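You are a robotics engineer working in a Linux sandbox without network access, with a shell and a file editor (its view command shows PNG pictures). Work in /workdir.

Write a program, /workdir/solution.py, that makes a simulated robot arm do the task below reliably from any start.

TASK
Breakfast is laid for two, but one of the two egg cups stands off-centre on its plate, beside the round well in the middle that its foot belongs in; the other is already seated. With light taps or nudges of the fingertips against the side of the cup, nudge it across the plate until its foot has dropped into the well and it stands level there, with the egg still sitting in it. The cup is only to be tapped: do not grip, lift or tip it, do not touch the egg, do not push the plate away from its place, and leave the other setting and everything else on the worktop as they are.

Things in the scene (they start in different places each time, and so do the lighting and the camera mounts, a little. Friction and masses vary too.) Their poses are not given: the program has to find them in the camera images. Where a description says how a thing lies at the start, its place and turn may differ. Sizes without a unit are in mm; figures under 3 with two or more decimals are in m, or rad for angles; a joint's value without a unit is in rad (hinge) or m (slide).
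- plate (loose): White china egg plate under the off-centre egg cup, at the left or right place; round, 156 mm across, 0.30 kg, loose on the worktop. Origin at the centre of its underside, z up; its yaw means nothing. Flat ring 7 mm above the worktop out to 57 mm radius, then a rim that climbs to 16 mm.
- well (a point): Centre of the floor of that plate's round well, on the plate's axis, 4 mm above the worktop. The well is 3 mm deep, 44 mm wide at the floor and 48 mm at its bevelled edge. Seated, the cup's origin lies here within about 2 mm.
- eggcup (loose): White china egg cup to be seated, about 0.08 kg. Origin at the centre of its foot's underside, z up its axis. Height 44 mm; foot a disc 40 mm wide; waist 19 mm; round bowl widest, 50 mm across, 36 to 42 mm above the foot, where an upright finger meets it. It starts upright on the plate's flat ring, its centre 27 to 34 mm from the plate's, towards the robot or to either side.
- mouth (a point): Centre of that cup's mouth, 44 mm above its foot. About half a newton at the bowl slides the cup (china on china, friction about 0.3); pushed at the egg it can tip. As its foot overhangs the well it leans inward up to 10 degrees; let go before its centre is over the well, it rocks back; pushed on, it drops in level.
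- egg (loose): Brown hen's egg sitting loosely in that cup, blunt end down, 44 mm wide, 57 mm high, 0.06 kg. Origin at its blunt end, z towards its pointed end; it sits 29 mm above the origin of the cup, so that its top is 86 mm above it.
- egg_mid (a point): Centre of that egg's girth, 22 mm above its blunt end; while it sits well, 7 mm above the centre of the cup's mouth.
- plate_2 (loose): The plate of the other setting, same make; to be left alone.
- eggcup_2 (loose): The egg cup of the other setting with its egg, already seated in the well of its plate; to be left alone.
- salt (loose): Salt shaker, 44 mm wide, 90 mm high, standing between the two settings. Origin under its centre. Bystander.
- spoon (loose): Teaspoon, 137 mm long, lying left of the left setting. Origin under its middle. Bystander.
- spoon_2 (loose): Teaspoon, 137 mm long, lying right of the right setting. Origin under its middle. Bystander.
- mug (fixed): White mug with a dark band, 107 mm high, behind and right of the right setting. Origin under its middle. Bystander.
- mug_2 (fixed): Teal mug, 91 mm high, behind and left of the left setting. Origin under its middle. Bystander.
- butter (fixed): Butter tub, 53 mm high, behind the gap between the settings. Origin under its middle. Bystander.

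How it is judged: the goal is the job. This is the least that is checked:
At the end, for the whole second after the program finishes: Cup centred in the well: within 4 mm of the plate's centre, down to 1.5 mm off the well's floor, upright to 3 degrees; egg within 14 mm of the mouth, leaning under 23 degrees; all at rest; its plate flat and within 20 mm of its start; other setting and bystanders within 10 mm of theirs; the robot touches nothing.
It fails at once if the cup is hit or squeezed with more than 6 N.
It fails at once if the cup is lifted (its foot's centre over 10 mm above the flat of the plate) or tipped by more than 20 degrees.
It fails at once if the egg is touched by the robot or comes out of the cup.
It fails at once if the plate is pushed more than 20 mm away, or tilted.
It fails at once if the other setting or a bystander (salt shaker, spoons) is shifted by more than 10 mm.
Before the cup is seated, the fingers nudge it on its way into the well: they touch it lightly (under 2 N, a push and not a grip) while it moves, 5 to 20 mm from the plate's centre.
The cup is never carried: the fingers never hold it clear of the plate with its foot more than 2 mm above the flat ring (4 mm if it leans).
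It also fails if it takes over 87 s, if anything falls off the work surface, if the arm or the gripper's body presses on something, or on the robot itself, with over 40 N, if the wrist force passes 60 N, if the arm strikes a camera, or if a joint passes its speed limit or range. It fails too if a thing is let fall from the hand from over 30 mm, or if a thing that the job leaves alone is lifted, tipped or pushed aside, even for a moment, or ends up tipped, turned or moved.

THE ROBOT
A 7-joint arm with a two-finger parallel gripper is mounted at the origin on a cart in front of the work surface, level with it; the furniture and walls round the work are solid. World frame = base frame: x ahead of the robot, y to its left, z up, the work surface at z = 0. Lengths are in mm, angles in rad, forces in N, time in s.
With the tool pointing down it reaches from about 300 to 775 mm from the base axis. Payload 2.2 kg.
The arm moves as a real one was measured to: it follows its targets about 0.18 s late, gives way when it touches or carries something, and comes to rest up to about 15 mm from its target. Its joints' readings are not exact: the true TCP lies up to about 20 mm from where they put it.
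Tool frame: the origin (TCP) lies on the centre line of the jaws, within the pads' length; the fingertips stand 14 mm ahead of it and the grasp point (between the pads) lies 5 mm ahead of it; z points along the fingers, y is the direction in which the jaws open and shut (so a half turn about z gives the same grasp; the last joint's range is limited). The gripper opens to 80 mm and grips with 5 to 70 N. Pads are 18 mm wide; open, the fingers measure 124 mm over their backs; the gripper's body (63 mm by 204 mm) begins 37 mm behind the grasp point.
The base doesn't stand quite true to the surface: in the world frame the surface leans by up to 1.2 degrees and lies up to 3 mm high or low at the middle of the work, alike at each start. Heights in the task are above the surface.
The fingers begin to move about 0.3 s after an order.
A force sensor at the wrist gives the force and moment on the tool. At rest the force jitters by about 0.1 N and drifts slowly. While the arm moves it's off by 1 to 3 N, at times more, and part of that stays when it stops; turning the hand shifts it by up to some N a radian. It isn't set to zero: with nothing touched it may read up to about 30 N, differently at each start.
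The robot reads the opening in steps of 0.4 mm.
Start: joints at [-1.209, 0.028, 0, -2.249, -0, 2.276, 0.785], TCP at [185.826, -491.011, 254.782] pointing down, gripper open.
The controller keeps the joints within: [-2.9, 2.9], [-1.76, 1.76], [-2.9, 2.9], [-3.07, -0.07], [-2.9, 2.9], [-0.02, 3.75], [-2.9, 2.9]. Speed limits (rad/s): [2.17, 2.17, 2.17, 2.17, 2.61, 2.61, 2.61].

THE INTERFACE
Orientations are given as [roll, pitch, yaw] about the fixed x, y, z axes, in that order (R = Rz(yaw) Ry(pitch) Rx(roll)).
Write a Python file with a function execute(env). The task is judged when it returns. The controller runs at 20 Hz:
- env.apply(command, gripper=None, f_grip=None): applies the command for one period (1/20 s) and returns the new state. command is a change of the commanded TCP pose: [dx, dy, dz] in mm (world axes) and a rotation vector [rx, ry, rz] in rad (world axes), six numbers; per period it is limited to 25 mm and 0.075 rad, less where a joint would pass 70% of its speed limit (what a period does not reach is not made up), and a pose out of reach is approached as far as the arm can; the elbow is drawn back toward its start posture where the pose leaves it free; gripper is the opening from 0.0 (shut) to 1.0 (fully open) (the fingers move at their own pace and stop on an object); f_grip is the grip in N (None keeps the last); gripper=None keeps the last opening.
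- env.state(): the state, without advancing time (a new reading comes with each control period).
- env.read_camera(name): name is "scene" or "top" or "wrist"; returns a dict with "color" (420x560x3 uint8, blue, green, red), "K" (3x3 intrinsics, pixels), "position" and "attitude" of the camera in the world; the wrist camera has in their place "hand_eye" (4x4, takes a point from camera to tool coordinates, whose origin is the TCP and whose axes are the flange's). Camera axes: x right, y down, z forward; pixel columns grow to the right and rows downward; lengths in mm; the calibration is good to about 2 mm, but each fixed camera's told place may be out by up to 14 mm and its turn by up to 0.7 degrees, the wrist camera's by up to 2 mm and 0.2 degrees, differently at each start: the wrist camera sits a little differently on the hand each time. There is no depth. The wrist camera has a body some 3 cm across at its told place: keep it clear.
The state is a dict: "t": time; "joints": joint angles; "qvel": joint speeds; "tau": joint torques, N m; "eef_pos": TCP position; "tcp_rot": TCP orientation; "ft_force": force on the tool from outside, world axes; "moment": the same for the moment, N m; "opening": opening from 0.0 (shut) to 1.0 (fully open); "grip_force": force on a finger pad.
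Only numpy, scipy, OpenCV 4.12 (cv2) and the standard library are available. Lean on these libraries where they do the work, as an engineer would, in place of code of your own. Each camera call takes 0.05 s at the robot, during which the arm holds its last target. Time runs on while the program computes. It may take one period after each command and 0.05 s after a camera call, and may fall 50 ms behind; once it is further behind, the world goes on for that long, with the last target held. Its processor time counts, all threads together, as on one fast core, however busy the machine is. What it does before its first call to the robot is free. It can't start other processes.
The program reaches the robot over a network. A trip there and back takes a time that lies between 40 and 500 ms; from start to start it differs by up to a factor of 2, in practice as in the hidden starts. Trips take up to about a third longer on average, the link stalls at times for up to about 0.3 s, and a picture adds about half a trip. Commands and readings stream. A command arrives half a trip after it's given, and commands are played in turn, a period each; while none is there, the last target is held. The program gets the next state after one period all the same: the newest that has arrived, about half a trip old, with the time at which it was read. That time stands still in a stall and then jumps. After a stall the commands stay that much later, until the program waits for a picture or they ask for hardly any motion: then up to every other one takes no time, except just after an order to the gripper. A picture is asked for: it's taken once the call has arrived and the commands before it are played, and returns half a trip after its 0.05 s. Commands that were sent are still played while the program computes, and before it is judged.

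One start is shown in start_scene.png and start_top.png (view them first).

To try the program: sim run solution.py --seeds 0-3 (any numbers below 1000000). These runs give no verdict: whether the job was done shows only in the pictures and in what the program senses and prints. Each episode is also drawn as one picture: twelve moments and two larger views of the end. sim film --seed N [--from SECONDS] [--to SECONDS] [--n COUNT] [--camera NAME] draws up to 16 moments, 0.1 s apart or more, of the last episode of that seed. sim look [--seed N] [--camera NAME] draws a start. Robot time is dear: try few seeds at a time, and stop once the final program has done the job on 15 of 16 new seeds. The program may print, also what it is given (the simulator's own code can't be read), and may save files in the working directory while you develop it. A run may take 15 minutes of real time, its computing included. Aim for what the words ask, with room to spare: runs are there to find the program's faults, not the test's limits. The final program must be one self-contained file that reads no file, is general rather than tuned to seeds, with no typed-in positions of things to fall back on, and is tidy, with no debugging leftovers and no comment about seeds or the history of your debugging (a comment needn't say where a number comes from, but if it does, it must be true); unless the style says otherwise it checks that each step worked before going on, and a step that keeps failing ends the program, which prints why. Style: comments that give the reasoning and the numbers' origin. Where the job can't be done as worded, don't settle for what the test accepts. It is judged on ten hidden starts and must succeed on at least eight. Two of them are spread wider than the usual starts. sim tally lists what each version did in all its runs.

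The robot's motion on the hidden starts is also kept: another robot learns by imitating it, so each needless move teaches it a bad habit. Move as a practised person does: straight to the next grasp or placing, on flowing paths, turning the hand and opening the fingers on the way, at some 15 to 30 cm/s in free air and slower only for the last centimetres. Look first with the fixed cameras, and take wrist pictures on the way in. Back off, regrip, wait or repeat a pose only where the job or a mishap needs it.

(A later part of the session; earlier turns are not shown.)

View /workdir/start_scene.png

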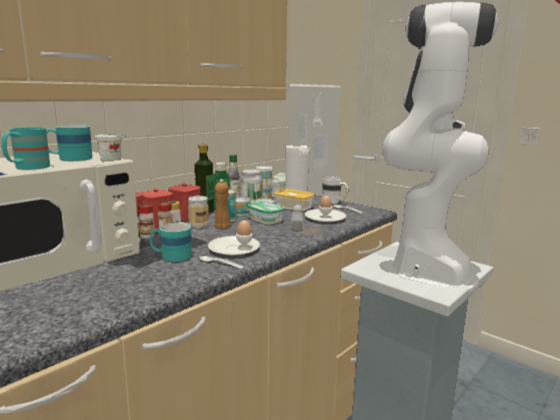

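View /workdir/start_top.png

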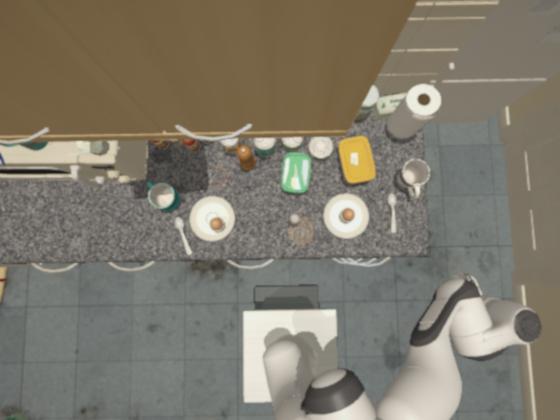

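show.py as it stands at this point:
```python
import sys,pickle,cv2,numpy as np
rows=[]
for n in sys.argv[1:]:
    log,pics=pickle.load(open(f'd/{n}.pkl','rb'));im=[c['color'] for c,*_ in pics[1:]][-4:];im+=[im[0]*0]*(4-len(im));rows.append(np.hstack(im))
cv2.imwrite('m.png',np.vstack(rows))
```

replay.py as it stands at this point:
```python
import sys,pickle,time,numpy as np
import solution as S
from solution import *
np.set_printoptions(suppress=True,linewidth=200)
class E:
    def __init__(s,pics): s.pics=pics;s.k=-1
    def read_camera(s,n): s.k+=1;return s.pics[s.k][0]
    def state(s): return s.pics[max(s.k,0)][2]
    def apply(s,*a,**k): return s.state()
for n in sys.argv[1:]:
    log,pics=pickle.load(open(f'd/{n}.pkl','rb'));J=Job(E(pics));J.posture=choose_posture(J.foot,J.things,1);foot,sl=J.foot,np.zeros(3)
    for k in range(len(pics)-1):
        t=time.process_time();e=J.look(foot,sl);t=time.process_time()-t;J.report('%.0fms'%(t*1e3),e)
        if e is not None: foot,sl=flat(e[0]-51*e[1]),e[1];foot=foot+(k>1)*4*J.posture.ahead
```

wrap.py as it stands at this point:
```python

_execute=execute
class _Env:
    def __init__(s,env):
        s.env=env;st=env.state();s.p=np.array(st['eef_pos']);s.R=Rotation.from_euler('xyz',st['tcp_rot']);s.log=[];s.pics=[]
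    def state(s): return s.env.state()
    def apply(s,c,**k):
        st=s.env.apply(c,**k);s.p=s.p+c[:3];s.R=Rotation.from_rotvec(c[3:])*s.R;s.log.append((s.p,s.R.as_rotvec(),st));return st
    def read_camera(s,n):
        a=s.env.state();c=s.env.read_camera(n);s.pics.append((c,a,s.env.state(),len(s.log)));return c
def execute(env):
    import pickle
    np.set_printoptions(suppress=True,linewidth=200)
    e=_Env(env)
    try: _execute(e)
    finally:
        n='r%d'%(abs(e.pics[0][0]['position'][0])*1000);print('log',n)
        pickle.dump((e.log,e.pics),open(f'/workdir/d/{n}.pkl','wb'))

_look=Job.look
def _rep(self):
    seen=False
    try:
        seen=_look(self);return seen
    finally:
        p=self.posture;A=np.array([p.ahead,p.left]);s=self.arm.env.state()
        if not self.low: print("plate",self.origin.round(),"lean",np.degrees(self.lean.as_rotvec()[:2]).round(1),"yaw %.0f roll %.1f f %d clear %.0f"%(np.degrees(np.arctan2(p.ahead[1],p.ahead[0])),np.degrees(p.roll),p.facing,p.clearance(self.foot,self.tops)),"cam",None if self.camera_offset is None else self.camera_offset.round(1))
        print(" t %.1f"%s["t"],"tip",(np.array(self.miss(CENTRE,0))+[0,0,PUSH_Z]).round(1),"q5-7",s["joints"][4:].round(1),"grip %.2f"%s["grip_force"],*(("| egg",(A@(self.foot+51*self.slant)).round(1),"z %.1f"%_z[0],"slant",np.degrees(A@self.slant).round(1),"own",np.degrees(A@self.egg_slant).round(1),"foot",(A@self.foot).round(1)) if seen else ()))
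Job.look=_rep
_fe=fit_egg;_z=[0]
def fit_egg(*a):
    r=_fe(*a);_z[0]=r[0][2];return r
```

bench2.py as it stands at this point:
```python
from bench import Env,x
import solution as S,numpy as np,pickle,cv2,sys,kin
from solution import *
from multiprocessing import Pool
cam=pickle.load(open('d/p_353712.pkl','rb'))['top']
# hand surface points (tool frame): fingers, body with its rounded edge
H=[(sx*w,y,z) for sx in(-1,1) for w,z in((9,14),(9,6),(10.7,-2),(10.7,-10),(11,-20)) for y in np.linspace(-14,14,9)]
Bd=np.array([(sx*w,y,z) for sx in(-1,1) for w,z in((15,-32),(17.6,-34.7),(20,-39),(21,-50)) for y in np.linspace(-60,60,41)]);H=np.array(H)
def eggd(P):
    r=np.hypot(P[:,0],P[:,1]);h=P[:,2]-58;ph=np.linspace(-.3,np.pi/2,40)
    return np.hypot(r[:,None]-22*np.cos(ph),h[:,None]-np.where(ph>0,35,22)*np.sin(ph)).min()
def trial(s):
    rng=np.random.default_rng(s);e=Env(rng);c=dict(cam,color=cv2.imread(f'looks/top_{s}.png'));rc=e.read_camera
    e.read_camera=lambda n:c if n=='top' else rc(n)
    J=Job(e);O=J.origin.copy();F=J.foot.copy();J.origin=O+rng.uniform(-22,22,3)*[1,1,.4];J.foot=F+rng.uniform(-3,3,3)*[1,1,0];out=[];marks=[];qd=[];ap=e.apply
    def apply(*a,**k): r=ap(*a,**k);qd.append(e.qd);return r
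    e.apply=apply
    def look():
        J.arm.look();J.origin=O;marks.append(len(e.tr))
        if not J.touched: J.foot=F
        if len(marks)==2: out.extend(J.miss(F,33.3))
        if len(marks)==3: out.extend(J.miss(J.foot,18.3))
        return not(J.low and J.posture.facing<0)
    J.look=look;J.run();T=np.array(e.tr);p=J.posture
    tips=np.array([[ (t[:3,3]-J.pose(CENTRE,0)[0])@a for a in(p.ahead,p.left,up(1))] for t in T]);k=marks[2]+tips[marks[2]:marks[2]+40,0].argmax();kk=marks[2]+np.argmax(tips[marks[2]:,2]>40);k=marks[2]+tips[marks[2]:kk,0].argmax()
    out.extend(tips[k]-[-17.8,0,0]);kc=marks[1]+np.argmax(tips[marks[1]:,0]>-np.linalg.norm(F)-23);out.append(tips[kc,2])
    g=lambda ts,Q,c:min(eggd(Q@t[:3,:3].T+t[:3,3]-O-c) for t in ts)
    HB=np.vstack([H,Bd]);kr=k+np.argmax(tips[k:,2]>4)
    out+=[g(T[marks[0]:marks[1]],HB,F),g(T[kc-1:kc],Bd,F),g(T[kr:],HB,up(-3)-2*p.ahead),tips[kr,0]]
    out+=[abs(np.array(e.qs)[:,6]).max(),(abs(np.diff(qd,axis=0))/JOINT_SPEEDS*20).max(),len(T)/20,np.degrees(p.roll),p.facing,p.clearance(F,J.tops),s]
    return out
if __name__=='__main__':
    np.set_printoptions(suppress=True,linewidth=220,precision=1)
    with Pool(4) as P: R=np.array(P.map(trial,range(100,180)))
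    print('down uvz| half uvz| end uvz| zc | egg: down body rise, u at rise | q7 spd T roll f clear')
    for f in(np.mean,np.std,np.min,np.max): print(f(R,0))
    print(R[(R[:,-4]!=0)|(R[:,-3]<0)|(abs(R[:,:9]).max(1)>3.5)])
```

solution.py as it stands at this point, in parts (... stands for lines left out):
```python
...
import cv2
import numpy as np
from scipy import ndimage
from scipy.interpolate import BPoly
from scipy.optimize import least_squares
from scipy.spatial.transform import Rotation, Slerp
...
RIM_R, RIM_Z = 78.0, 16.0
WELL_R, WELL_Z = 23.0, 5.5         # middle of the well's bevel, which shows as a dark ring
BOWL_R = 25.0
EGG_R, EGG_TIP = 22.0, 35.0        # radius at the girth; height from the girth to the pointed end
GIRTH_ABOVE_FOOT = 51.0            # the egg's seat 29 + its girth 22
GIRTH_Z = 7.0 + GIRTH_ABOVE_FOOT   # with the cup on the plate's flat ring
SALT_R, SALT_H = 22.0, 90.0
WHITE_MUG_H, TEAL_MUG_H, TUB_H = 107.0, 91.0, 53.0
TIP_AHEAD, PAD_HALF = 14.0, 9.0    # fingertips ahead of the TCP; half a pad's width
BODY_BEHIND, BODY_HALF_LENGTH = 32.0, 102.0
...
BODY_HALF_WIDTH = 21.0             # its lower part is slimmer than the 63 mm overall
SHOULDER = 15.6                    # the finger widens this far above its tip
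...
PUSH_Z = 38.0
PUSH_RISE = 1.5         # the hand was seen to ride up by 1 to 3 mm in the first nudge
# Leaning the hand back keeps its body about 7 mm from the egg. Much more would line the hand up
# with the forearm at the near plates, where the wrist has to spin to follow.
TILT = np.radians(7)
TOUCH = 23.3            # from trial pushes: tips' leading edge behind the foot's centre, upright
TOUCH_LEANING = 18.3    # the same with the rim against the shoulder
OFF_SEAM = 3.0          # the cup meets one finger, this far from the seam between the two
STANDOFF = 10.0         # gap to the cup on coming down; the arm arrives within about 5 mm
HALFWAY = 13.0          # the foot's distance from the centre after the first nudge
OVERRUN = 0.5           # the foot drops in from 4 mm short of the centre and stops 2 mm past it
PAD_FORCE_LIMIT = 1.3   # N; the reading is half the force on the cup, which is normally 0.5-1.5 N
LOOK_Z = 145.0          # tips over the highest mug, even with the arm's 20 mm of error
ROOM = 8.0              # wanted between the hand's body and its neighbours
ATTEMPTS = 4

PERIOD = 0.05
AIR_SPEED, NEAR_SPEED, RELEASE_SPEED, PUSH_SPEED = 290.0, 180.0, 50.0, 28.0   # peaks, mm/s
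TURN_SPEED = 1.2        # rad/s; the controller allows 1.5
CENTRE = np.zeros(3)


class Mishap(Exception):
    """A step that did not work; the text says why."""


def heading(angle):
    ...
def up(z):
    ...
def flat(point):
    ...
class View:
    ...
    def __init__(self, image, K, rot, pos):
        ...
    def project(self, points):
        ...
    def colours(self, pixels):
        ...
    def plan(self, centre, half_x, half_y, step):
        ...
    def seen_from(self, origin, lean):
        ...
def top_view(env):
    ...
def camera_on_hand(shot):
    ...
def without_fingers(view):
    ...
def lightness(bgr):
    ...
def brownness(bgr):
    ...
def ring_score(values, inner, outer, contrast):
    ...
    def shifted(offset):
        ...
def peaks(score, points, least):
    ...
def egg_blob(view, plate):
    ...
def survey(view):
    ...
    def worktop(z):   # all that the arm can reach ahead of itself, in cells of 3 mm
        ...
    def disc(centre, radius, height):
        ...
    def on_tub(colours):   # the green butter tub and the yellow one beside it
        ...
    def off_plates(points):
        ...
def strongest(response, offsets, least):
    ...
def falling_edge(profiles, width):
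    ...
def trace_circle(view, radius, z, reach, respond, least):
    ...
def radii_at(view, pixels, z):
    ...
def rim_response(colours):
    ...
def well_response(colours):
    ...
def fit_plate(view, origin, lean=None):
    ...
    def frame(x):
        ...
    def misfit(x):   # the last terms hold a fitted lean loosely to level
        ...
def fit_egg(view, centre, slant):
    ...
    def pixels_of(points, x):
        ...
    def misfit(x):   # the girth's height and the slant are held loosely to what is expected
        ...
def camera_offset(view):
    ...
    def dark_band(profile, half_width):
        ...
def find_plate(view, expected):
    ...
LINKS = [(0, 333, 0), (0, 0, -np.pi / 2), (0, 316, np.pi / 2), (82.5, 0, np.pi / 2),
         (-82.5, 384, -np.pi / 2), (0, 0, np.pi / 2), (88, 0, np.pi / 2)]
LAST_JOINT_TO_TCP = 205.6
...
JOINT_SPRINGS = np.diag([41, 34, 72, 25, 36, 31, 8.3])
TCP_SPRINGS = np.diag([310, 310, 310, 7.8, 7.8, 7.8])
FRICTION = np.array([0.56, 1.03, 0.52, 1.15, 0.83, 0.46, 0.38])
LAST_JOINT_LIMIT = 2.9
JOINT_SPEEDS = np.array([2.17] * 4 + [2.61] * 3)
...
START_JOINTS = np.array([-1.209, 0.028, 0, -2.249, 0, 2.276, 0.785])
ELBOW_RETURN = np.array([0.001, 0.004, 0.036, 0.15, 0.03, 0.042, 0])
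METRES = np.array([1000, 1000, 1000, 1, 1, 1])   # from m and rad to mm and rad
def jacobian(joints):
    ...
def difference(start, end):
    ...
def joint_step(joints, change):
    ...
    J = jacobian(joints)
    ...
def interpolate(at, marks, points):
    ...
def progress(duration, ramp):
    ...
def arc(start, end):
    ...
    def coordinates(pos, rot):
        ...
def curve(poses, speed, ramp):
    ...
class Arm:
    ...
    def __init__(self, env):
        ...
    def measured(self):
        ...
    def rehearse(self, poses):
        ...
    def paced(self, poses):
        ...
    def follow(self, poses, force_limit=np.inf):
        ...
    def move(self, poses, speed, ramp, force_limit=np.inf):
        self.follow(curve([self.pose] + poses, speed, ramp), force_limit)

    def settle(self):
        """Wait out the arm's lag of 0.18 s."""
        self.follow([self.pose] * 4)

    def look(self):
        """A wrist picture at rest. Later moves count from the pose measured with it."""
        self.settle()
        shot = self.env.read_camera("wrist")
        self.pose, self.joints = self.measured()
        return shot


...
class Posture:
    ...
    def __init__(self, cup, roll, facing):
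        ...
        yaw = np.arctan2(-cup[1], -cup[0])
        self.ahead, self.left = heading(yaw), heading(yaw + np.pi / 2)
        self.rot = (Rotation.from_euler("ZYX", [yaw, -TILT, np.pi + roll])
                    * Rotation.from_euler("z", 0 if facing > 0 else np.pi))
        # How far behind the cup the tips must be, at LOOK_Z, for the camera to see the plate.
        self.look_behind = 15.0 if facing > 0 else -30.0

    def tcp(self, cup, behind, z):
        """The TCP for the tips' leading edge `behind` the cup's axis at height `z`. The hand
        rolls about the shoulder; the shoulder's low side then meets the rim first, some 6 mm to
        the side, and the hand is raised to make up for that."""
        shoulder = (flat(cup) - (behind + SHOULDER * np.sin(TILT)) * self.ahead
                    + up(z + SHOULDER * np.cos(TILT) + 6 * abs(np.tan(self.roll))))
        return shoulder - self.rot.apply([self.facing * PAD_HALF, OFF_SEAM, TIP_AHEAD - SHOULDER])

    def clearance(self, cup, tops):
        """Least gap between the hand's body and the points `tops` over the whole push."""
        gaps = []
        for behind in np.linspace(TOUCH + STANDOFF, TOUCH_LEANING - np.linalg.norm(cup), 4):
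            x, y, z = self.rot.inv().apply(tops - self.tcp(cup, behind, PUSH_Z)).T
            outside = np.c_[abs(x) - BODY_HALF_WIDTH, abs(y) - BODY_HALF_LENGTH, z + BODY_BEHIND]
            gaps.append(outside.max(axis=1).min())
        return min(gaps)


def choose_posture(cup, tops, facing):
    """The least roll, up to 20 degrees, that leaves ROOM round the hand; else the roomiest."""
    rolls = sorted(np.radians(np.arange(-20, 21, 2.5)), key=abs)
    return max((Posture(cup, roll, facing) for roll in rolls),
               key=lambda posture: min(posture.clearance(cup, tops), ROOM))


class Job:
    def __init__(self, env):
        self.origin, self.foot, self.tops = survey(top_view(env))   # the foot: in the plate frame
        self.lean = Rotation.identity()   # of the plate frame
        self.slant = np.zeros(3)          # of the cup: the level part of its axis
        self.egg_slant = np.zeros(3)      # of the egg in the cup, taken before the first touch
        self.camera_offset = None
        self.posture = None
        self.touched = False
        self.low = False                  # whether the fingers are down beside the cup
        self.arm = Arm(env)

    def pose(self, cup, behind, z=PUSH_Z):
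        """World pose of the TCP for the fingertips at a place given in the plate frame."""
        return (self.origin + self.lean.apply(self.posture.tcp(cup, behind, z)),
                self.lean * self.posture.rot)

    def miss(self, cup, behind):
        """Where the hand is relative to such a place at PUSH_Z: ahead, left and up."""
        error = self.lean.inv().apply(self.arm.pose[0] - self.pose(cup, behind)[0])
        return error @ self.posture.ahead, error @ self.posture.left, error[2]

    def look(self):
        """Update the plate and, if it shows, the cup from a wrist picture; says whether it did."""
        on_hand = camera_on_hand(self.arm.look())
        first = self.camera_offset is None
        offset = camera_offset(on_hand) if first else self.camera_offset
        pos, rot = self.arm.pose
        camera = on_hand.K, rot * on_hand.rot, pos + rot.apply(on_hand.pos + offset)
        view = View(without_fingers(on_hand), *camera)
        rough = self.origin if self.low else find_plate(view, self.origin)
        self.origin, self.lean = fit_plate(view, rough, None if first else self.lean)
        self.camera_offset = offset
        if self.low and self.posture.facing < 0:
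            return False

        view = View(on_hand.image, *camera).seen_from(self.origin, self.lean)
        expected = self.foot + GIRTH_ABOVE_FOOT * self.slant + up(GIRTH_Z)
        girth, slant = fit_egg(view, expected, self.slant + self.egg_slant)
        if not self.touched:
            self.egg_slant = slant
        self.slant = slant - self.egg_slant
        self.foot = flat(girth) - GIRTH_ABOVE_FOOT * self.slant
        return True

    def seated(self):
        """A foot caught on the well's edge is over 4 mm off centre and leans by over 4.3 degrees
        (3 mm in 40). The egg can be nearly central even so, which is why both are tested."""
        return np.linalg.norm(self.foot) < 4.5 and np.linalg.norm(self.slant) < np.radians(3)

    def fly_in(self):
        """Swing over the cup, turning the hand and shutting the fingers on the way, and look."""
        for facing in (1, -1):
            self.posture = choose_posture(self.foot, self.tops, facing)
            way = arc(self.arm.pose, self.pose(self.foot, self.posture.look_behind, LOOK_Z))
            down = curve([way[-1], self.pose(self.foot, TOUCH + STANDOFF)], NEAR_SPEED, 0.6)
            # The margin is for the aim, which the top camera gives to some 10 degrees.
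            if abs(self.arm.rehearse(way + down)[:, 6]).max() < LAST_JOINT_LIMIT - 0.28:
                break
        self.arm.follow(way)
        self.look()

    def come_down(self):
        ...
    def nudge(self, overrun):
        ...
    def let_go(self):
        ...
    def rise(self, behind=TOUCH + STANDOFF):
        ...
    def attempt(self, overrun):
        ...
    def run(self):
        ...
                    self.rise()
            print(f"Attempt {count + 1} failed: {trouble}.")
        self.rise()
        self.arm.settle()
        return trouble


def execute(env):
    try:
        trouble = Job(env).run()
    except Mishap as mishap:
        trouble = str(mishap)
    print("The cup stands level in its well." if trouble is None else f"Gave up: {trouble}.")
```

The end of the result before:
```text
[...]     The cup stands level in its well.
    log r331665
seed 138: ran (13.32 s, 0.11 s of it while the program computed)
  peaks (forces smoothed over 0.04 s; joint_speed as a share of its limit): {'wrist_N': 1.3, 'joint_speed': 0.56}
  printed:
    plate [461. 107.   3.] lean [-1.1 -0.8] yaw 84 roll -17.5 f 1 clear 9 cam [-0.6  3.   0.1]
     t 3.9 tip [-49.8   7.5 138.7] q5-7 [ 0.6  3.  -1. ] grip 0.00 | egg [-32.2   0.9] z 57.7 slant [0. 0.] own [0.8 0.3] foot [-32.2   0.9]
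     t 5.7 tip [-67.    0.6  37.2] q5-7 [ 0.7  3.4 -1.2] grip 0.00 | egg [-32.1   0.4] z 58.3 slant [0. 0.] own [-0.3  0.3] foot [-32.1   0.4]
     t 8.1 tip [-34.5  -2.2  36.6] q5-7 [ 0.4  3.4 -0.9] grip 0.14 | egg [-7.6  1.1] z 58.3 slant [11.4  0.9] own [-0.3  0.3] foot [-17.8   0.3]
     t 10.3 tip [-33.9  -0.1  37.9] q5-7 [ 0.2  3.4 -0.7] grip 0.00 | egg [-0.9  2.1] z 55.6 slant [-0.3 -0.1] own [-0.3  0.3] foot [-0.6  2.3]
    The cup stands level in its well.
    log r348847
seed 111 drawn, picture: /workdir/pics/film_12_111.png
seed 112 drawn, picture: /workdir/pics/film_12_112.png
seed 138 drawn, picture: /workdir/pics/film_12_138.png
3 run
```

```bash
cd /workdir; python3 show.py r366179 r331665 r348847
```

View /workdir/m.png

View /workdir/pics/film_12_138.png

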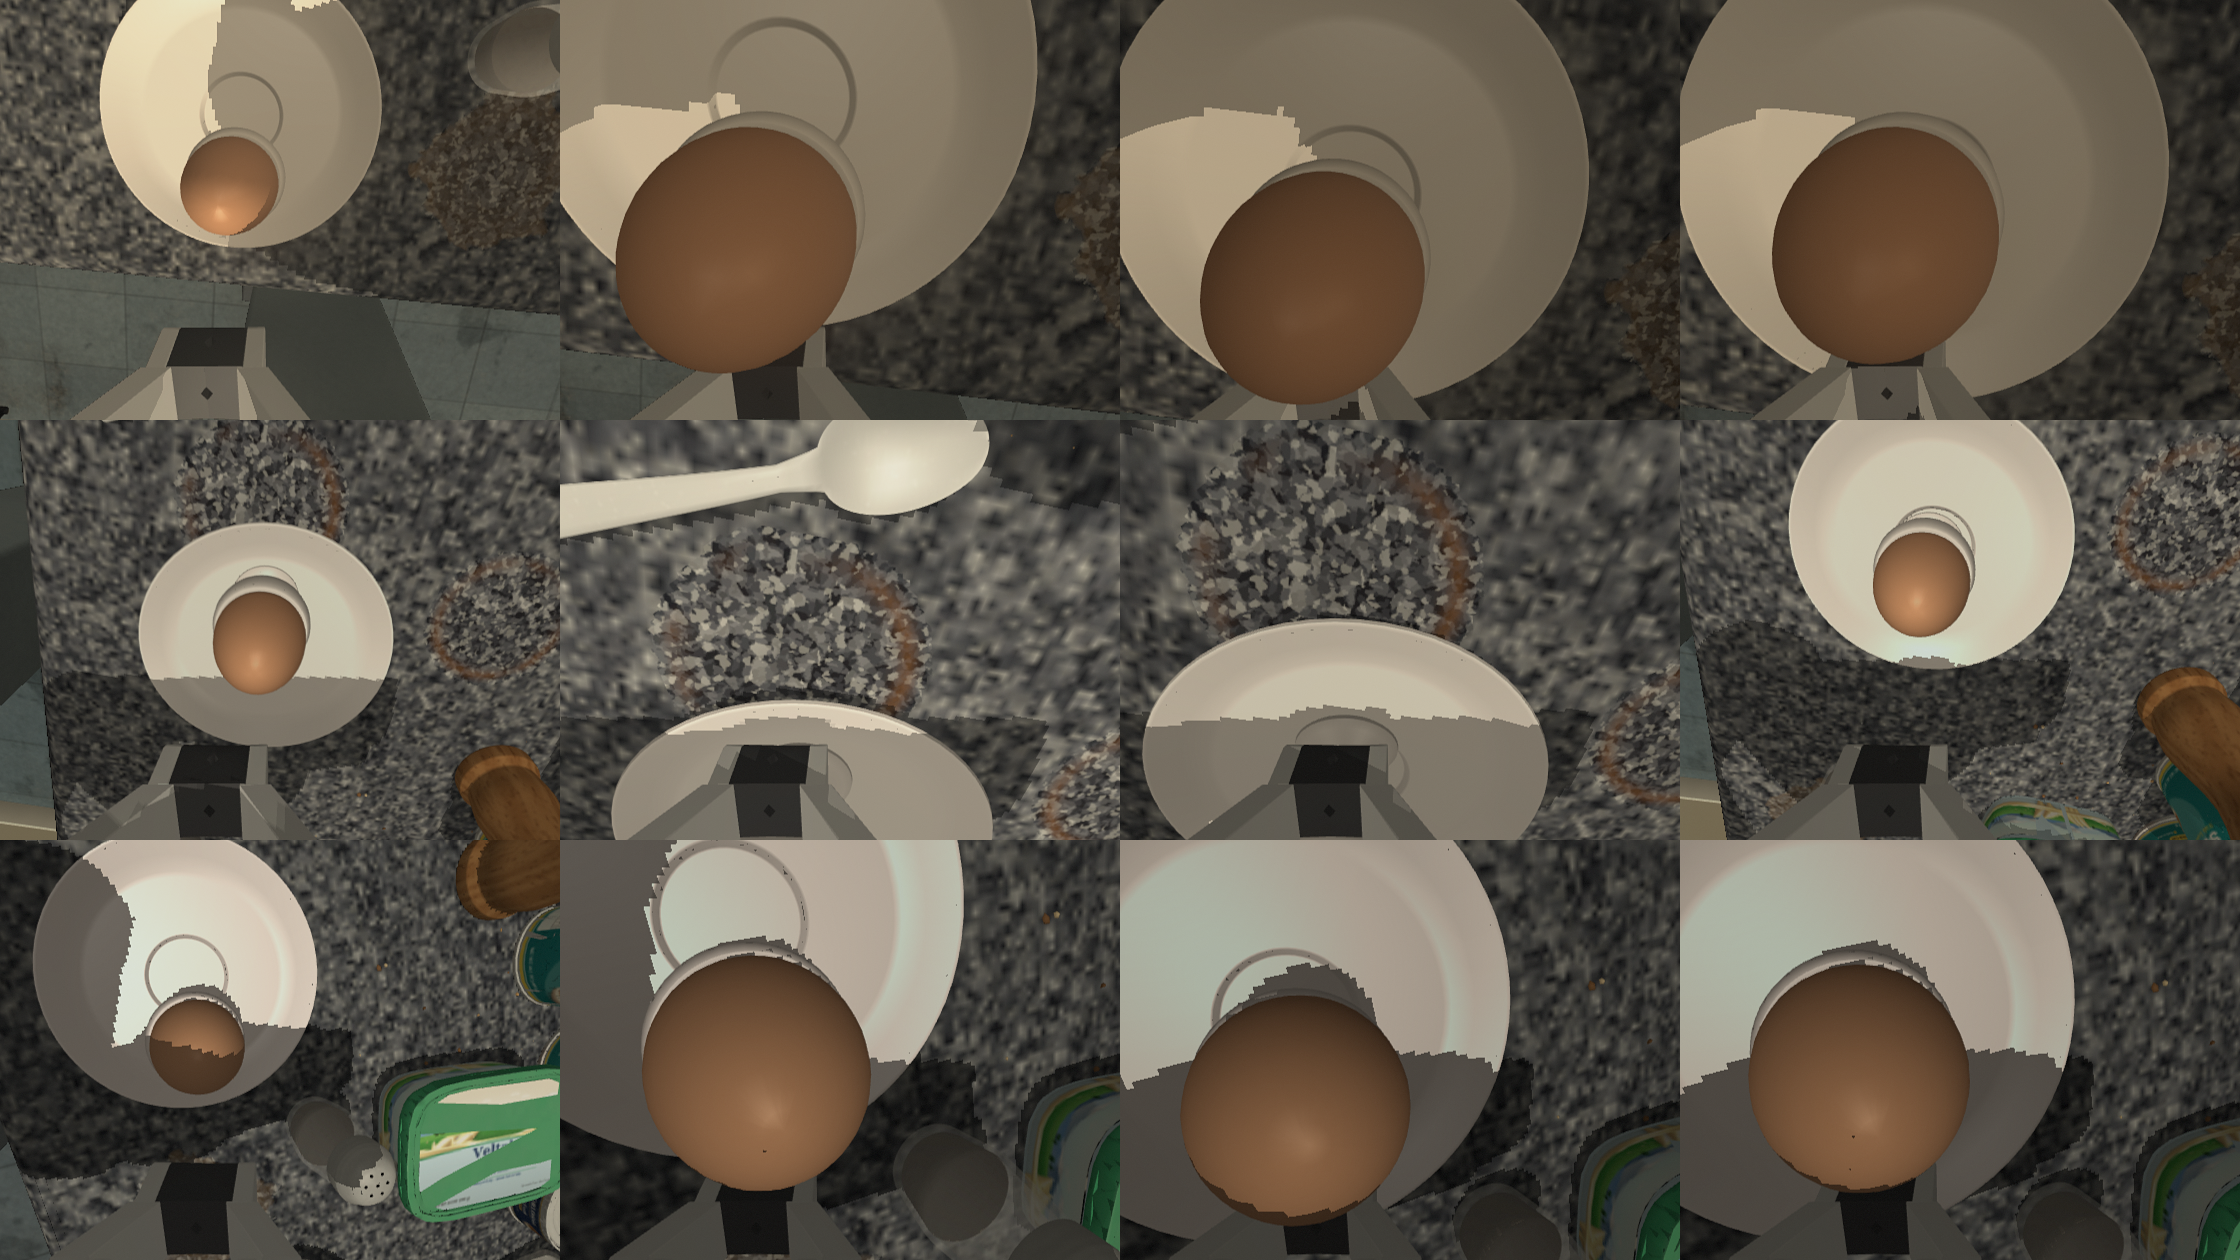

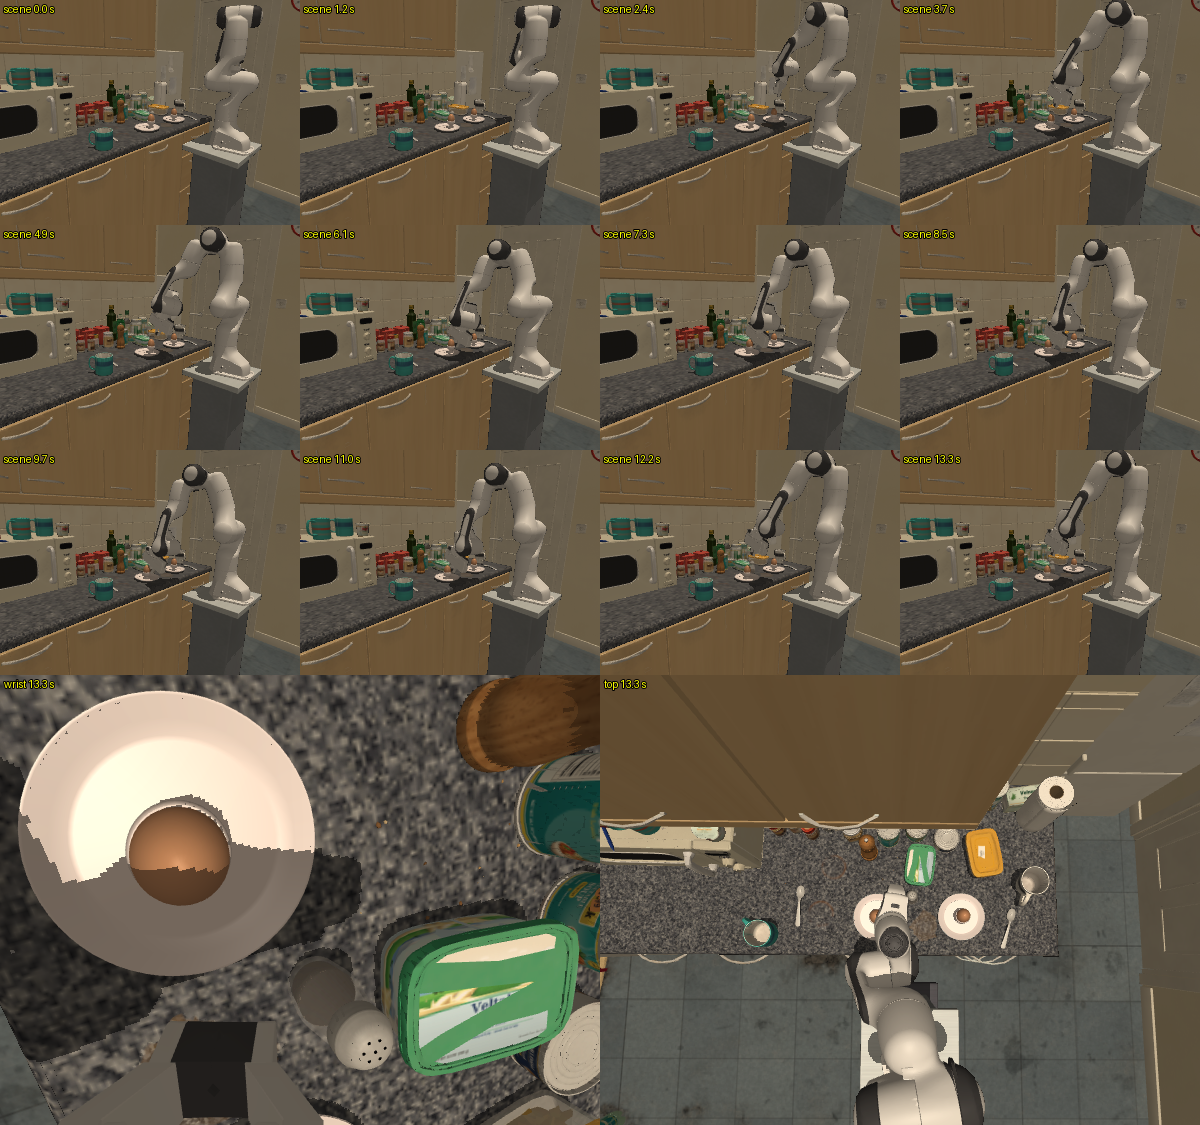

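```bash
cd /workdir; cat > replay.py <<'E'
import sys,pickle,time,numpy as np
import solution as S
from solution import *
np.set_printoptions(suppress=True,linewidth=200,precision=1)
class E:
    def __init__(s,pics): s.pics=pics;s.k=-1
    def read_camera(s,n): s.k+=1;return s.pics[s.k][0]
ims=[]
for n in sys.argv[1:]:
    log,pics=pickle.load(open(f'd/{n}.pkl','rb'));o,foot,tops=survey(top_view(E(pics)));l=None;P=Posture(foot,0,1);A=np.array([P.ahead,P.left,up(1)]);print(n)
    for k,(c,a,b,i) in enumerate(pics[1:]):
        h=camera_on_hand(c);co=camera_offset(h)
        if k==0:
            off=co;offs=np.arange(-150,151)*.1;z,y=np.meshgrid(-offs,offs,indexing='ij');im=h.colours(h.project(np.array([9,0,4.6])+np.dstack([0*y,y,z])));ims.append(np.clip(im*60/np.median(im),0,255).astype('u1'))
        pos,rot=b['eef_pos'],Rotation.from_euler('xyz',b['tcp_rot'])
        v=View(without_fingers(h),h.K,rot*h.rot,pos+rot.apply(h.pos+off))
        if k==0: o=find_plate(v,o)
        of,lf=fit_plate(v,o,None)
        o,l=fit_plate(v,o,l)
        if k==0: o0=o
        print('  cam',co,'origin',A@(o-o0),'free lean',np.degrees(lf.as_rotvec()[:2]),A@(of-o0),'cmd-act',A@(log[i-1][0]-pos),'grip max %.2f'%max(l_[2]['grip_force'] for l_ in log[pics[k][3]:i]))
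cv2.imwrite('m.png',np.hstack(ims))
E
python3 replay.py r366179 r331665 r348847 r339712 r327477
```

View /workdir/m.png

```text
r366179
  cam [0.5 0.3 0.5] origin [0. 0. 0.] free lean [-0.8 -1.4] [0. 0. 0.] cmd-act [-3.4 -1.  -0.5] grip max 0.00
  cam [1.8 0.6 1.6] origin [-2.1  3.5 -0.1] free lean [-0.  -1.3] [-2.2  3.1 -0.3] cmd-act [ 5.3 -0.6 -0.3] grip max 0.00
  cam [-0.2  0.4 -0.1] origin [-1.9  3.4 -0.4] free lean [-0.1 -1.1] [-1.9  3.  -0.6] cmd-act [ 4.6  0.9 -2.1] grip max 0.31
  cam [ 1.  -3.7  0. ] origin [-1.8  2.8  0.1] free lean [-0.  -0.9] [-1.6  2.3 -0. ] cmd-act [-5.  -2.8  7.3] grip max 0.38
r331665
  cam [ 0.1 -0.3  0. ] origin [0. 0. 0.] free lean [-1.  -1.6] [0. 0. 0.] cmd-act [ 1.6 -5.9  5.4] grip max 0.00
  cam [ 0.1 -0.3  0.1] origin [-5.  -1.7  1. ] free lean [-0.8 -1.6] [-5.  -1.7  0.9] cmd-act [-0.3  2.   3.9] grip max 0.00
  cam [ 0.1 -0.3  0.1] origin [-5.7 -3.3  1.3] free lean [-0.9 -1.3] [-5.7 -3.2  1.2] cmd-act [ 3.  -7.2  4.5] grip max 0.38
  cam [ 0.1 -0.3  0.1] origin [-4.3 -2.8  1.2] free lean [-0.4 -1.4] [-4.1 -2.8  1.4] cmd-act [ 0.6 -7.5  4.1] grip max 0.67
r348847
  cam [-0.6  3.   0.1] origin [0. 0. 0.] free lean [-1.1 -0.8] [0. 0. 0.] cmd-act [-2.7  2.4 -2.1] grip max 0.00
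  cam [-0.6  3.   0.1] origin [ 0.6 -0.4 -0.5] free lean [-0.9 -1. ] [ 0.6 -0.3 -0.5] cmd-act [-2.2  4.8  7.8] grip max 0.00
  cam [ 0.4 -3.5 -0.4] origin [ 1.9  0.6 -0.1] free lean [-1.  -1.2] [2.  1.  0.1] cmd-act [-0.4  6.1  7.6] grip max 0.30
  cam [-0.6  2.8  0.1] origin [3.4 1.6 0.4] free lean [-2.5 -0.3] [4.3 1.4 0.2] cmd-act [-1.3  5.4  7.5] grip max 0.23
r339712
  cam [0.5 1.  0.7] origin [0. 0. 0.] free lean [-1.1 -1.1] [0. 0. 0.] cmd-act [-0.2 -2.7 -0.9] grip max 0.00
  cam [0.5 1.  0.7] origin [-2.7  0.7 -0.7] free lean [-1.7 -0.8] [-2.5  0.8 -0.2] cmd-act [ 5.7  4.  -5.6] grip max 0.00
  cam [-1.4  1.2 -0.9] origin [-4.2 -0.7 -1.8] free lean [-1.4 -0.4] [-3.9 -0.4 -1.5] cmd-act [ 6.5  4.  -6.8] grip max 0.29
  cam [0.3 2.  0.7] origin [-4.  -1.2 -1.8] free lean [-1.3 -0.4] [-3.9 -0.8 -1.5] cmd-act [ 9.2  2.1 -6.8] grip max 0.45
  cam [0.5 1.  0.7] origin [-4.1 -1.4 -1.5] free lean [-1.4 -0.5] [-3.9 -1.1 -1.1] cmd-act [-3.8 -3.3  3. ] grip max 0.42
  cam [0.5 1.  0.6] origin [-6.8  3.5 -2.3] free lean [-1.  -0.6] [-6.7  3.6 -2.3] cmd-act [-5.  -4.   0.2] grip max 0.00
r327477
  cam [1.1 0.7 1.1] origin [0. 0. 0.] free lean [-1.6 -0.4] [0. 0. 0.] cmd-act [-2.  -0.5 -1.9] grip max 0.00
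  cam [1.1 0.8 1.1] origin [1.7 3.5 0.8] free lean [-1.7 -0.7] [1.6 3.6 0.8] cmd-act [ 5.1 -5.2 -1.5] grip max 0.00
  cam [ 0.1 -1.2 -0.1] origin [ 0.7  3.6 -0.1] free lean [-1.6 -0.7] [ 0.6  3.6 -0.1] cmd-act [ 6.  -4.5 -3.1] grip max 0.36
  cam [-0.9 -3.4 -1.5] origin [ 0.4  3.2 -0.1] free lean [-1.5 -0.2] [ 0.5  3.1 -0.1] cmd-act [ 6.4 -4.3 -2.7] grip max 0.58
  cam [1.1 0.7 1.1] origin [0.4 4.  0.4] free lean [0.9 1.5] [ 1.   2.5 -0.6] cmd-act [-6.1 -0.6  5.8] grip max 0.62
  cam [1.1 0.7 1.1] origin [ 0.5  0.3 -0.1] free lean [-1.8  0.1] [ 0.6  0.4 -0.2] cmd-act [ 1.2 -1.9  3.4] grip max 0.00
```

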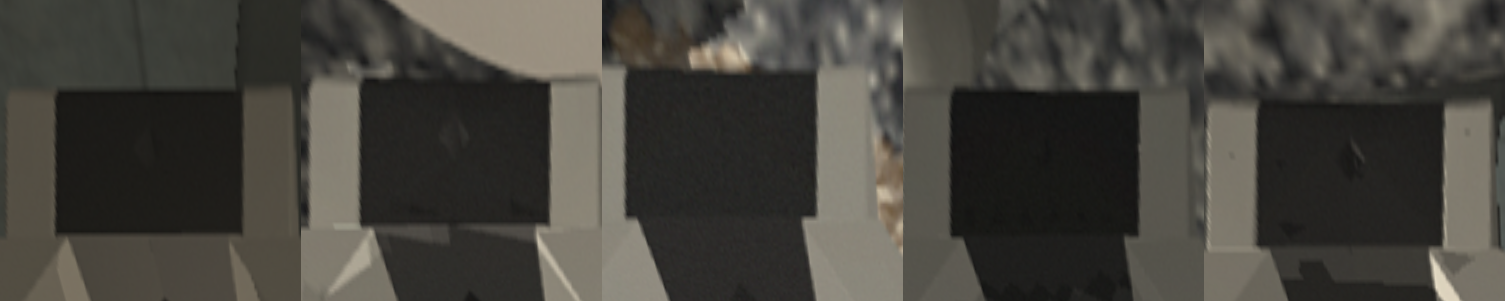

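```bash
cd /workdir; python3 - <<'E'
s=open('solution.py').read()
def between(a,b,new):
    global s
    i=s.index(a);j=s.index(b,i) if b else len(s);s=s[:i]+new+s[j:]
between('    def tcp(self','def choose_posture','''    def tcp(self, cup, behind, z):
        """The TCP for the tips' leading edge `behind` the cup's axis at height `z`. The hand
        rolls about the finger's shoulder, so that this still meets the rim at the same height."""
        shoulder = (flat(cup) - (behind + SHOULDER * np.sin(TILT)) * self.ahead
                    + up(z + SHOULDER * np.cos(TILT)))
        return shoulder - self.rot.apply([self.facing * PAD_HALF, OFF_SEAM, TIP_AHEAD - SHOULDER])

    def clearance(self, cup, tops):
        """Least gap between the hand's body and the points `tops`, coming down and pushing."""
        push = np.linspace(READY, TOUCH_LEANING - np.linalg.norm(cup), 4)
        gaps = []
        for behind, height in [(READY + 6, PUSH_Z + 15)] + [(behind, PUSH_Z) for behind in push]:
            x, y, z = self.rot.inv().apply(tops - self.tcp(cup, behind, height)).T
            outside = np.c_[abs(x) - BODY_HALF_WIDTH, abs(y) - BODY_HALF_LENGTH, z + BODY_BEHIND]
            gaps.append(outside.max(axis=1).min())
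        return min(gaps)

    def serves(self, cup):
        """Whether a push this way takes the cup to the centre, give or take 25 degrees."""
        return -cup @ self.ahead > np.linalg.norm(cup) * np.cos(np.radians(25))


''')
between('STANDOFF = 10','HALFWAY =','READY = TOUCH + 10      # on coming down; the hand arrives within about 5 mm of its aim\n')
s=s.replace("OFF_SEAM = 3.0 ","OFF_SEAM = 2.0 ")
between('    def fly_in','def execute','''    def descent(self):
        """The way down behind the cup. Its sideways part is done above the egg, and it ends with
        a run in towards the cup, which takes up the joints' play before the push is measured."""
        return [self.pose(self.foot, READY + 12, LOOK_Z), self.pose(self.foot, READY + 14, 55),
                self.pose(self.foot, READY)]

    def fly_in(self):
        """Swing over the cup, turning the hand and shutting the fingers on the way, and look."""
        for facing in (1, -1):
            self.posture = choose_posture(self.foot, self.tops, facing)
            way = arc(self.arm.pose, self.pose(self.foot, self.posture.look_behind, LOOK_Z))
            down = curve(way[-1:] + self.descent(), NEAR_SPEED, 0.6)
            # The margin is for the aim, which the top camera gives to some 10 degrees.
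            if abs(self.arm.rehearse(way + down)[:, 6]).max() < LAST_JOINT_LIMIT - 0.28:
                break
        self.arm.follow(way)
        self.look()

    def come_down(self):
        # A cup within a few mm of the centre has no direction worth turning the hand for.
        if self.posture.serves(self.foot):
            self.posture = choose_posture(self.foot, self.tops, self.posture.facing)
        elif np.linalg.norm(self.foot) > 8:
            raise Mishap("the cup is not on the side of the plate where it was expected")
        self.low = True
        self.arm.move(self.descent(), NEAR_SPEED, 0.6)
        self.look()
        if np.linalg.norm(self.miss(self.foot, READY)) > 10:
            raise Mishap("the hand did not get to its place behind the cup")

    def nudge(self, overrun):
        """Push the cup to HALFWAY, correct the aim, and push it to `overrun` past the centre."""
        if not self.touched:
            self.posture = Posture(self.foot, self.posture.roll, self.posture.facing)
        self.touched = True
        ahead, left = self.posture.ahead, self.posture.left
        # Doubling this point makes up the errors of height and line before the cup is reached.
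        lead_in = [self.pose(self.foot, TOUCH + 4)] * 2
        aim = overrun * ahead
        if np.linalg.norm(self.foot) > HALFWAY + 5:
            self.expect(-HALFWAY * ahead, np.radians(9) * ahead)
            self.arm.move(lead_in + [self.pose(self.foot, TOUCH_LEANING, PUSH_Z - PUSH_RISE)],
                          PUSH_SPEED, 0.3, PAD_FORCE_LIMIT)
            lead_in = []
            self.look()
            if self.slant @ ahead > np.radians(15):
                raise Mishap("the cup tips instead of sliding")
            # From here the bowl goes along with the finger, wherever on the finger it sits.
            bowl = (self.foot + GIRTH_ABOVE_FOOT * self.slant) @ left
            aim = aim + np.clip(self.miss(CENTRE, 0)[1] - bowl, -4, 4) * left
        self.expect(CENTRE, UPRIGHT)
        self.arm.move(lead_in + [self.pose(aim, TOUCH_LEANING)], PUSH_SPEED, 0.3, PAD_FORCE_LIMIT)

    def let_go(self):
        """Draw back so that the cup settles, and look at it: from above if the fingers hide it."""
        if self.posture.facing > 0:
            self.arm.move([self.pose(CENTRE, READY)], RELEASE_SPEED, 0.3)
        else:
            self.rise(self.posture.look_behind)
        self.look()

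    def rise(self, behind=READY):
        """Up to LOOK_Z, drawing back first, as the tips may be under the bowl."""
        if not self.low:
            return
        back = max(READY + 8, -self.miss(self.foot, 0)[0])
        self.arm.move([self.pose(self.foot, back)] * 3 + [self.pose(self.foot, back, LOOK_Z)] * 2
                      + [self.pose(self.foot, behind, LOOK_Z)], NEAR_SPEED, 0.6)
        self.low = False

    def attempt(self, overrun):
        if not self.cup_seen:
            self.look()
            if self.seated():
                return
        if not self.low:
            self.fly_in()
            self.come_down()
        if not self.seated():
            self.nudge(overrun)
            self.let_go()

    def run(self):
        """Returns why the cup is not seated, or None if it is."""
        for count in range(ATTEMPTS):
            try:
                self.attempt(OVERRUN + count)
            except Mishap as mishap:
                trouble = str(mishap)
                self.rise(self.posture.look_behind)
            else:
                if self.seated():
                    trouble = None
                    break
                trouble = (f"the cup's foot is {np.linalg.norm(self.foot):.1f} mm off centre and "
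                           f"it leans by {np.degrees(np.linalg.norm(self.slant)):.1f} degrees")
                # If it is merely short, the hand stays down for another nudge.
                if not self.posture.serves(self.foot):
                    self.rise()
            print(f"Attempt {count + 1} failed: {trouble}.")
        self.rise()
        self.arm.settle()
        return trouble


''')
s=s.replace("CENTRE = np.zeros(3)\n","CENTRE = UPRIGHT = np.zeros(3)   # a foot's place and a cup's slant, in the plate frame\n")
between('class Job:','    def pose(self','''class Job:
    def __init__(self, env):
        self.origin, self.foot, self.tops = survey(top_view(env))
        self.lean = Rotation.identity()   # with `origin`, the plate frame in the world
        self.slant = UPRIGHT              # with `foot`, the cup in the plate frame
        self.cup_seen = True              # whether these two are measured or only expected
        self.egg_slant = UPRIGHT          # of the egg in the cup, taken before the first touch
        self.touched = False
        self.camera_offset = None
        self.posture = None
        self.low = False                  # whether the fingers are down beside the cup
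        self.arm = Arm(env)

''')
s=s.replace('''    def look(self):
        """Update the plate and, if it shows, the cup from a wrist picture; says whether it did."""''','''    def expect(self, foot, slant):
        self.foot, self.slant, self.cup_seen = foot, slant, False

    def look(self):
        """Update the plate and, unless the fingers hide it, the cup from a wrist picture."""''').replace("            return False\n","            return\n").replace("self.slant\n        return True\n","self.slant\n        self.cup_seen = True\n")
open('solution.py','w').write(s)
w=open('wrap.py').read().replace("seen=_look(self);return seen","_look(self);seen=not(self.low and self.posture.facing<0)");open('wrap.py','w').write(w)
E
grep -n STANDOFF solution.py; sed -i 's/        return not(J.low and J.posture.facing<0)/        J.cup_seen=True/' bench2.py; OMP_NUM_THREADS=1 python3 bench2.py | head -5; cat solution.py wrap.py > dev.py; sim run dev.py --seeds 100,135,170,141
```

```text
down uvz| half uvz| end uvz| zc | egg: down body rise, u at rise | q7 spd T roll f clear
[  0.1  -0.5  -0.1  -0.2   0.3  -0.8   0.1   0.3   0.1   0.7  11.6   7.8  14.7 -38.6   1.2   0.4  11.4  -0.7   0.5  44.5 139.5]
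[ 1.   1.4  0.9  0.7  1.1  0.7  0.3  1.2  0.2  0.7  0.9  0.5  1.3  1.1  0.5  0.2  0.7  5.6  0.9 29.7 23.1]
[ -2.7  -3.9  -3.1  -2.4  -3.1  -2.7  -1.3  -3.9  -1.   -1.3   9.2   6.5   9.2 -41.1   0.8   0.2  10.1 -20.   -1.    4.4 100. ]
[  2.8   2.8   2.4   1.2   3.3   2.    1.    3.6   0.4   3.   13.9   9.2  17.5 -32.8   2.6   1.6  13.4  17.5   1.  109.5 179. ]
seed 100: ran (13.99 s, 0.05 s of it while the program computed)
  peaks (forces smoothed over 0.04 s; joint_speed as a share of its limit): {'wrist_N': 1.28, 'joint_speed': 0.22}
  printed:
    plate [501. 213.   1.] lean [-0.9 -1.5] yaw -100 roll 0.0 f -1 clear 67 cam [0.8 0.8 0.9]
     t 4.7 tip [ 19.7 -14.2 141.5] q5-7 [-0.3  2.4  0. ] grip 0.00 | egg [-27.9  -1.8] z 57.9 slant [0. 0.] own [-0.4 -0.7] foot [-27.9  -1.8]
     t 6.9 tip [-55.3  -0.3  35. ] q5-7 [-0.4  2.5  0.1] grip 0.00
     t 8.9 tip [-33.3   4.9  39.2] q5-7 [-0.3  2.6  0.1] grip 0.08
    plate [498. 217.   3.] lean [-0.9 -1.5] yaw -96 roll 0.0 f -1 clear 88 cam [0.8 0.8 0.9]
     t 12.2 tip [ 31.   -0.1 144.9] q5-7 [-0.2  2.4 -0.1] grip 0.00 | egg [ 2.2 -1.5] z 55.3 slant [0.4 1. ] own [-0.4 -0.7] foot [ 1.8 -2.3]
    The cup stands level in its well.
    log r327322
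seed 135: ran (13.56 s, 0.11 s of it while the program computed)
  peaks (forces smoothed over 0.04 s; joint_speed as a share of its limit): {'wrist_N': 1.21, 'joint_speed': 0.3}
  printed:
    plate [483.  84.  -1.] lean [-0.9 -1.4] yaw 88 roll 10.0 f 1 clear 4 cam [-0.6  1.  -0.3]
     t 4.0 tip [-44.6  13.1 143.3] q5-7 [ 0.1  2.3 -0.8] grip 0.00 | egg [-31.2   0.3] z 57.9 slant [0. 0.] own [ 0.9 -0.9] foot [-31.2   0.3]
     t 6.0 tip [-67.9   0.   36.1] q5-7 [ 0.   2.6 -0.8] grip 0.00 | egg [-31.1  -0.1] z 58.6 slant [0. 0.] own [0.1 0.3] foot [-31.1  -0.1]
     t 8.3 tip [-33.9   0.8  37.9] q5-7 [ 0.1  2.6 -0.8] grip 0.19 | egg [-7.9 -0.5] z 58.2 slant [11.9 -0.1] own [0.1 0.3] foot [-18.4  -0.4]
     t 10.5 tip [-33.8  -1.1  36.9] q5-7 [ 0.1  2.6 -0.8] grip 0.00 | egg [-2.1  0.1] z 55.4 slant [-0.2 -0.2] own [0.1 0.3] foot [-1.9  0.3]
    The cup stands level in its well.
    log r333832
seed 170: ran (13.84 s)
  peaks (forces smoothed over 0.04 s; joint_speed as a share of its limit): {'wrist_N': 0.97, 'joint_speed': 0.48}
  printed:
    plate [ 450. -207.    5.] lean [-1.9  0. ] yaw 62 roll -20.0 f 1 clear 8 cam [-0.7  1.8 -0.2]
     t 4.1 tip [-34.2  14.5 136.8] q5-7 [ 0.7  3.  -1.4] grip 0.00 | egg [-32.3   0.6] z 57.9 slant [0. 0.] own [0.7 0.5] foot [-32.3   0.6]
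     t 6.2 tip [-64.7   1.7  38. ] q5-7 [ 0.9  3.4 -1.7] grip 0.00 | egg [-32.4   0.8] z 58.2 slant [0. 0.] own [-0.5  0.2] foot [-32.4   0.8]
     t 8.5 tip [-31.   -2.2  37.7] q5-7 [ 0.5  3.4 -1.3] grip 0.00 | egg [-5.8  0.4] z 58.0 slant [7.9 0.7] own [-0.5  0.2] foot [-12.8  -0.3]
     t 10.7 tip [-35.6  -1.6  37.5] q5-7 [ 0.2  3.4 -1. ] grip 0.00 | egg [ 1.2 -0.5] z 55.7 slant [-0.1  0. ] own [-0.5  0.2] foot [ 1.2 -0.5]
    The cup stands level in its well.
    log r330275
seed 141: ran (12.85 s, 0.17 s of it while the program computed)
  peaks (forces smoothed over 0.04 s; joint_speed as a share of its limit): {'wrist_N': 1.25, 'joint_speed': 0.46}
  printed:
    plate [ 412. -239.    7.] lean [-1.3 -1.5] yaw -59 roll 0.0 f 1 clear 34 cam [1.2 0.4 1.1]
     t 3.2 tip [-55.1  -7.9 137.2] q5-7 [-0.1  2.8  1.5] grip 0.00 | egg [-32.3   0.9] z 58.6 slant [0. 0.] own [1.3 0.8] foot [-32.3   0.9]
     t 5.3 tip [-63.4  -4.3  37.8] q5-7 [-0.8  3.1  2.1] grip 0.00 | egg [-31.8  -0.6] z 58.9 slant [0. 0.] own [0.6 0.3] foot [-31.8  -0.6]
     t 7.6 tip [-30.7   1.7  38.2] q5-7 [-0.6  3.1  1.9] grip 0.02 | egg [-5.9 -0.5] z 57.7 slant [7.8 1.2] own [0.6 0.3] foot [-12.8  -1.5]
     t 9.8 tip [-33.    0.1  37.1] q5-7 [-0.4  3.1  1.7] grip 0.00 | egg [ 1.9 -1.7] z 55.6 slant [-0.2 -0.2] own [0.6 0.3] foot [ 2.1 -1.5]
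    The cup stands level in its well.
    log r337621
seed 100 drawn, picture: /workdir/pics/film_16_100.png
seed 135 drawn, picture: /workdir/pics/film_16_135.png
seed 141 drawn, picture: /workdir/pics/film_16_141.png
seed 170 drawn, picture: /workdir/pics/film_16_170.png
4 run
```

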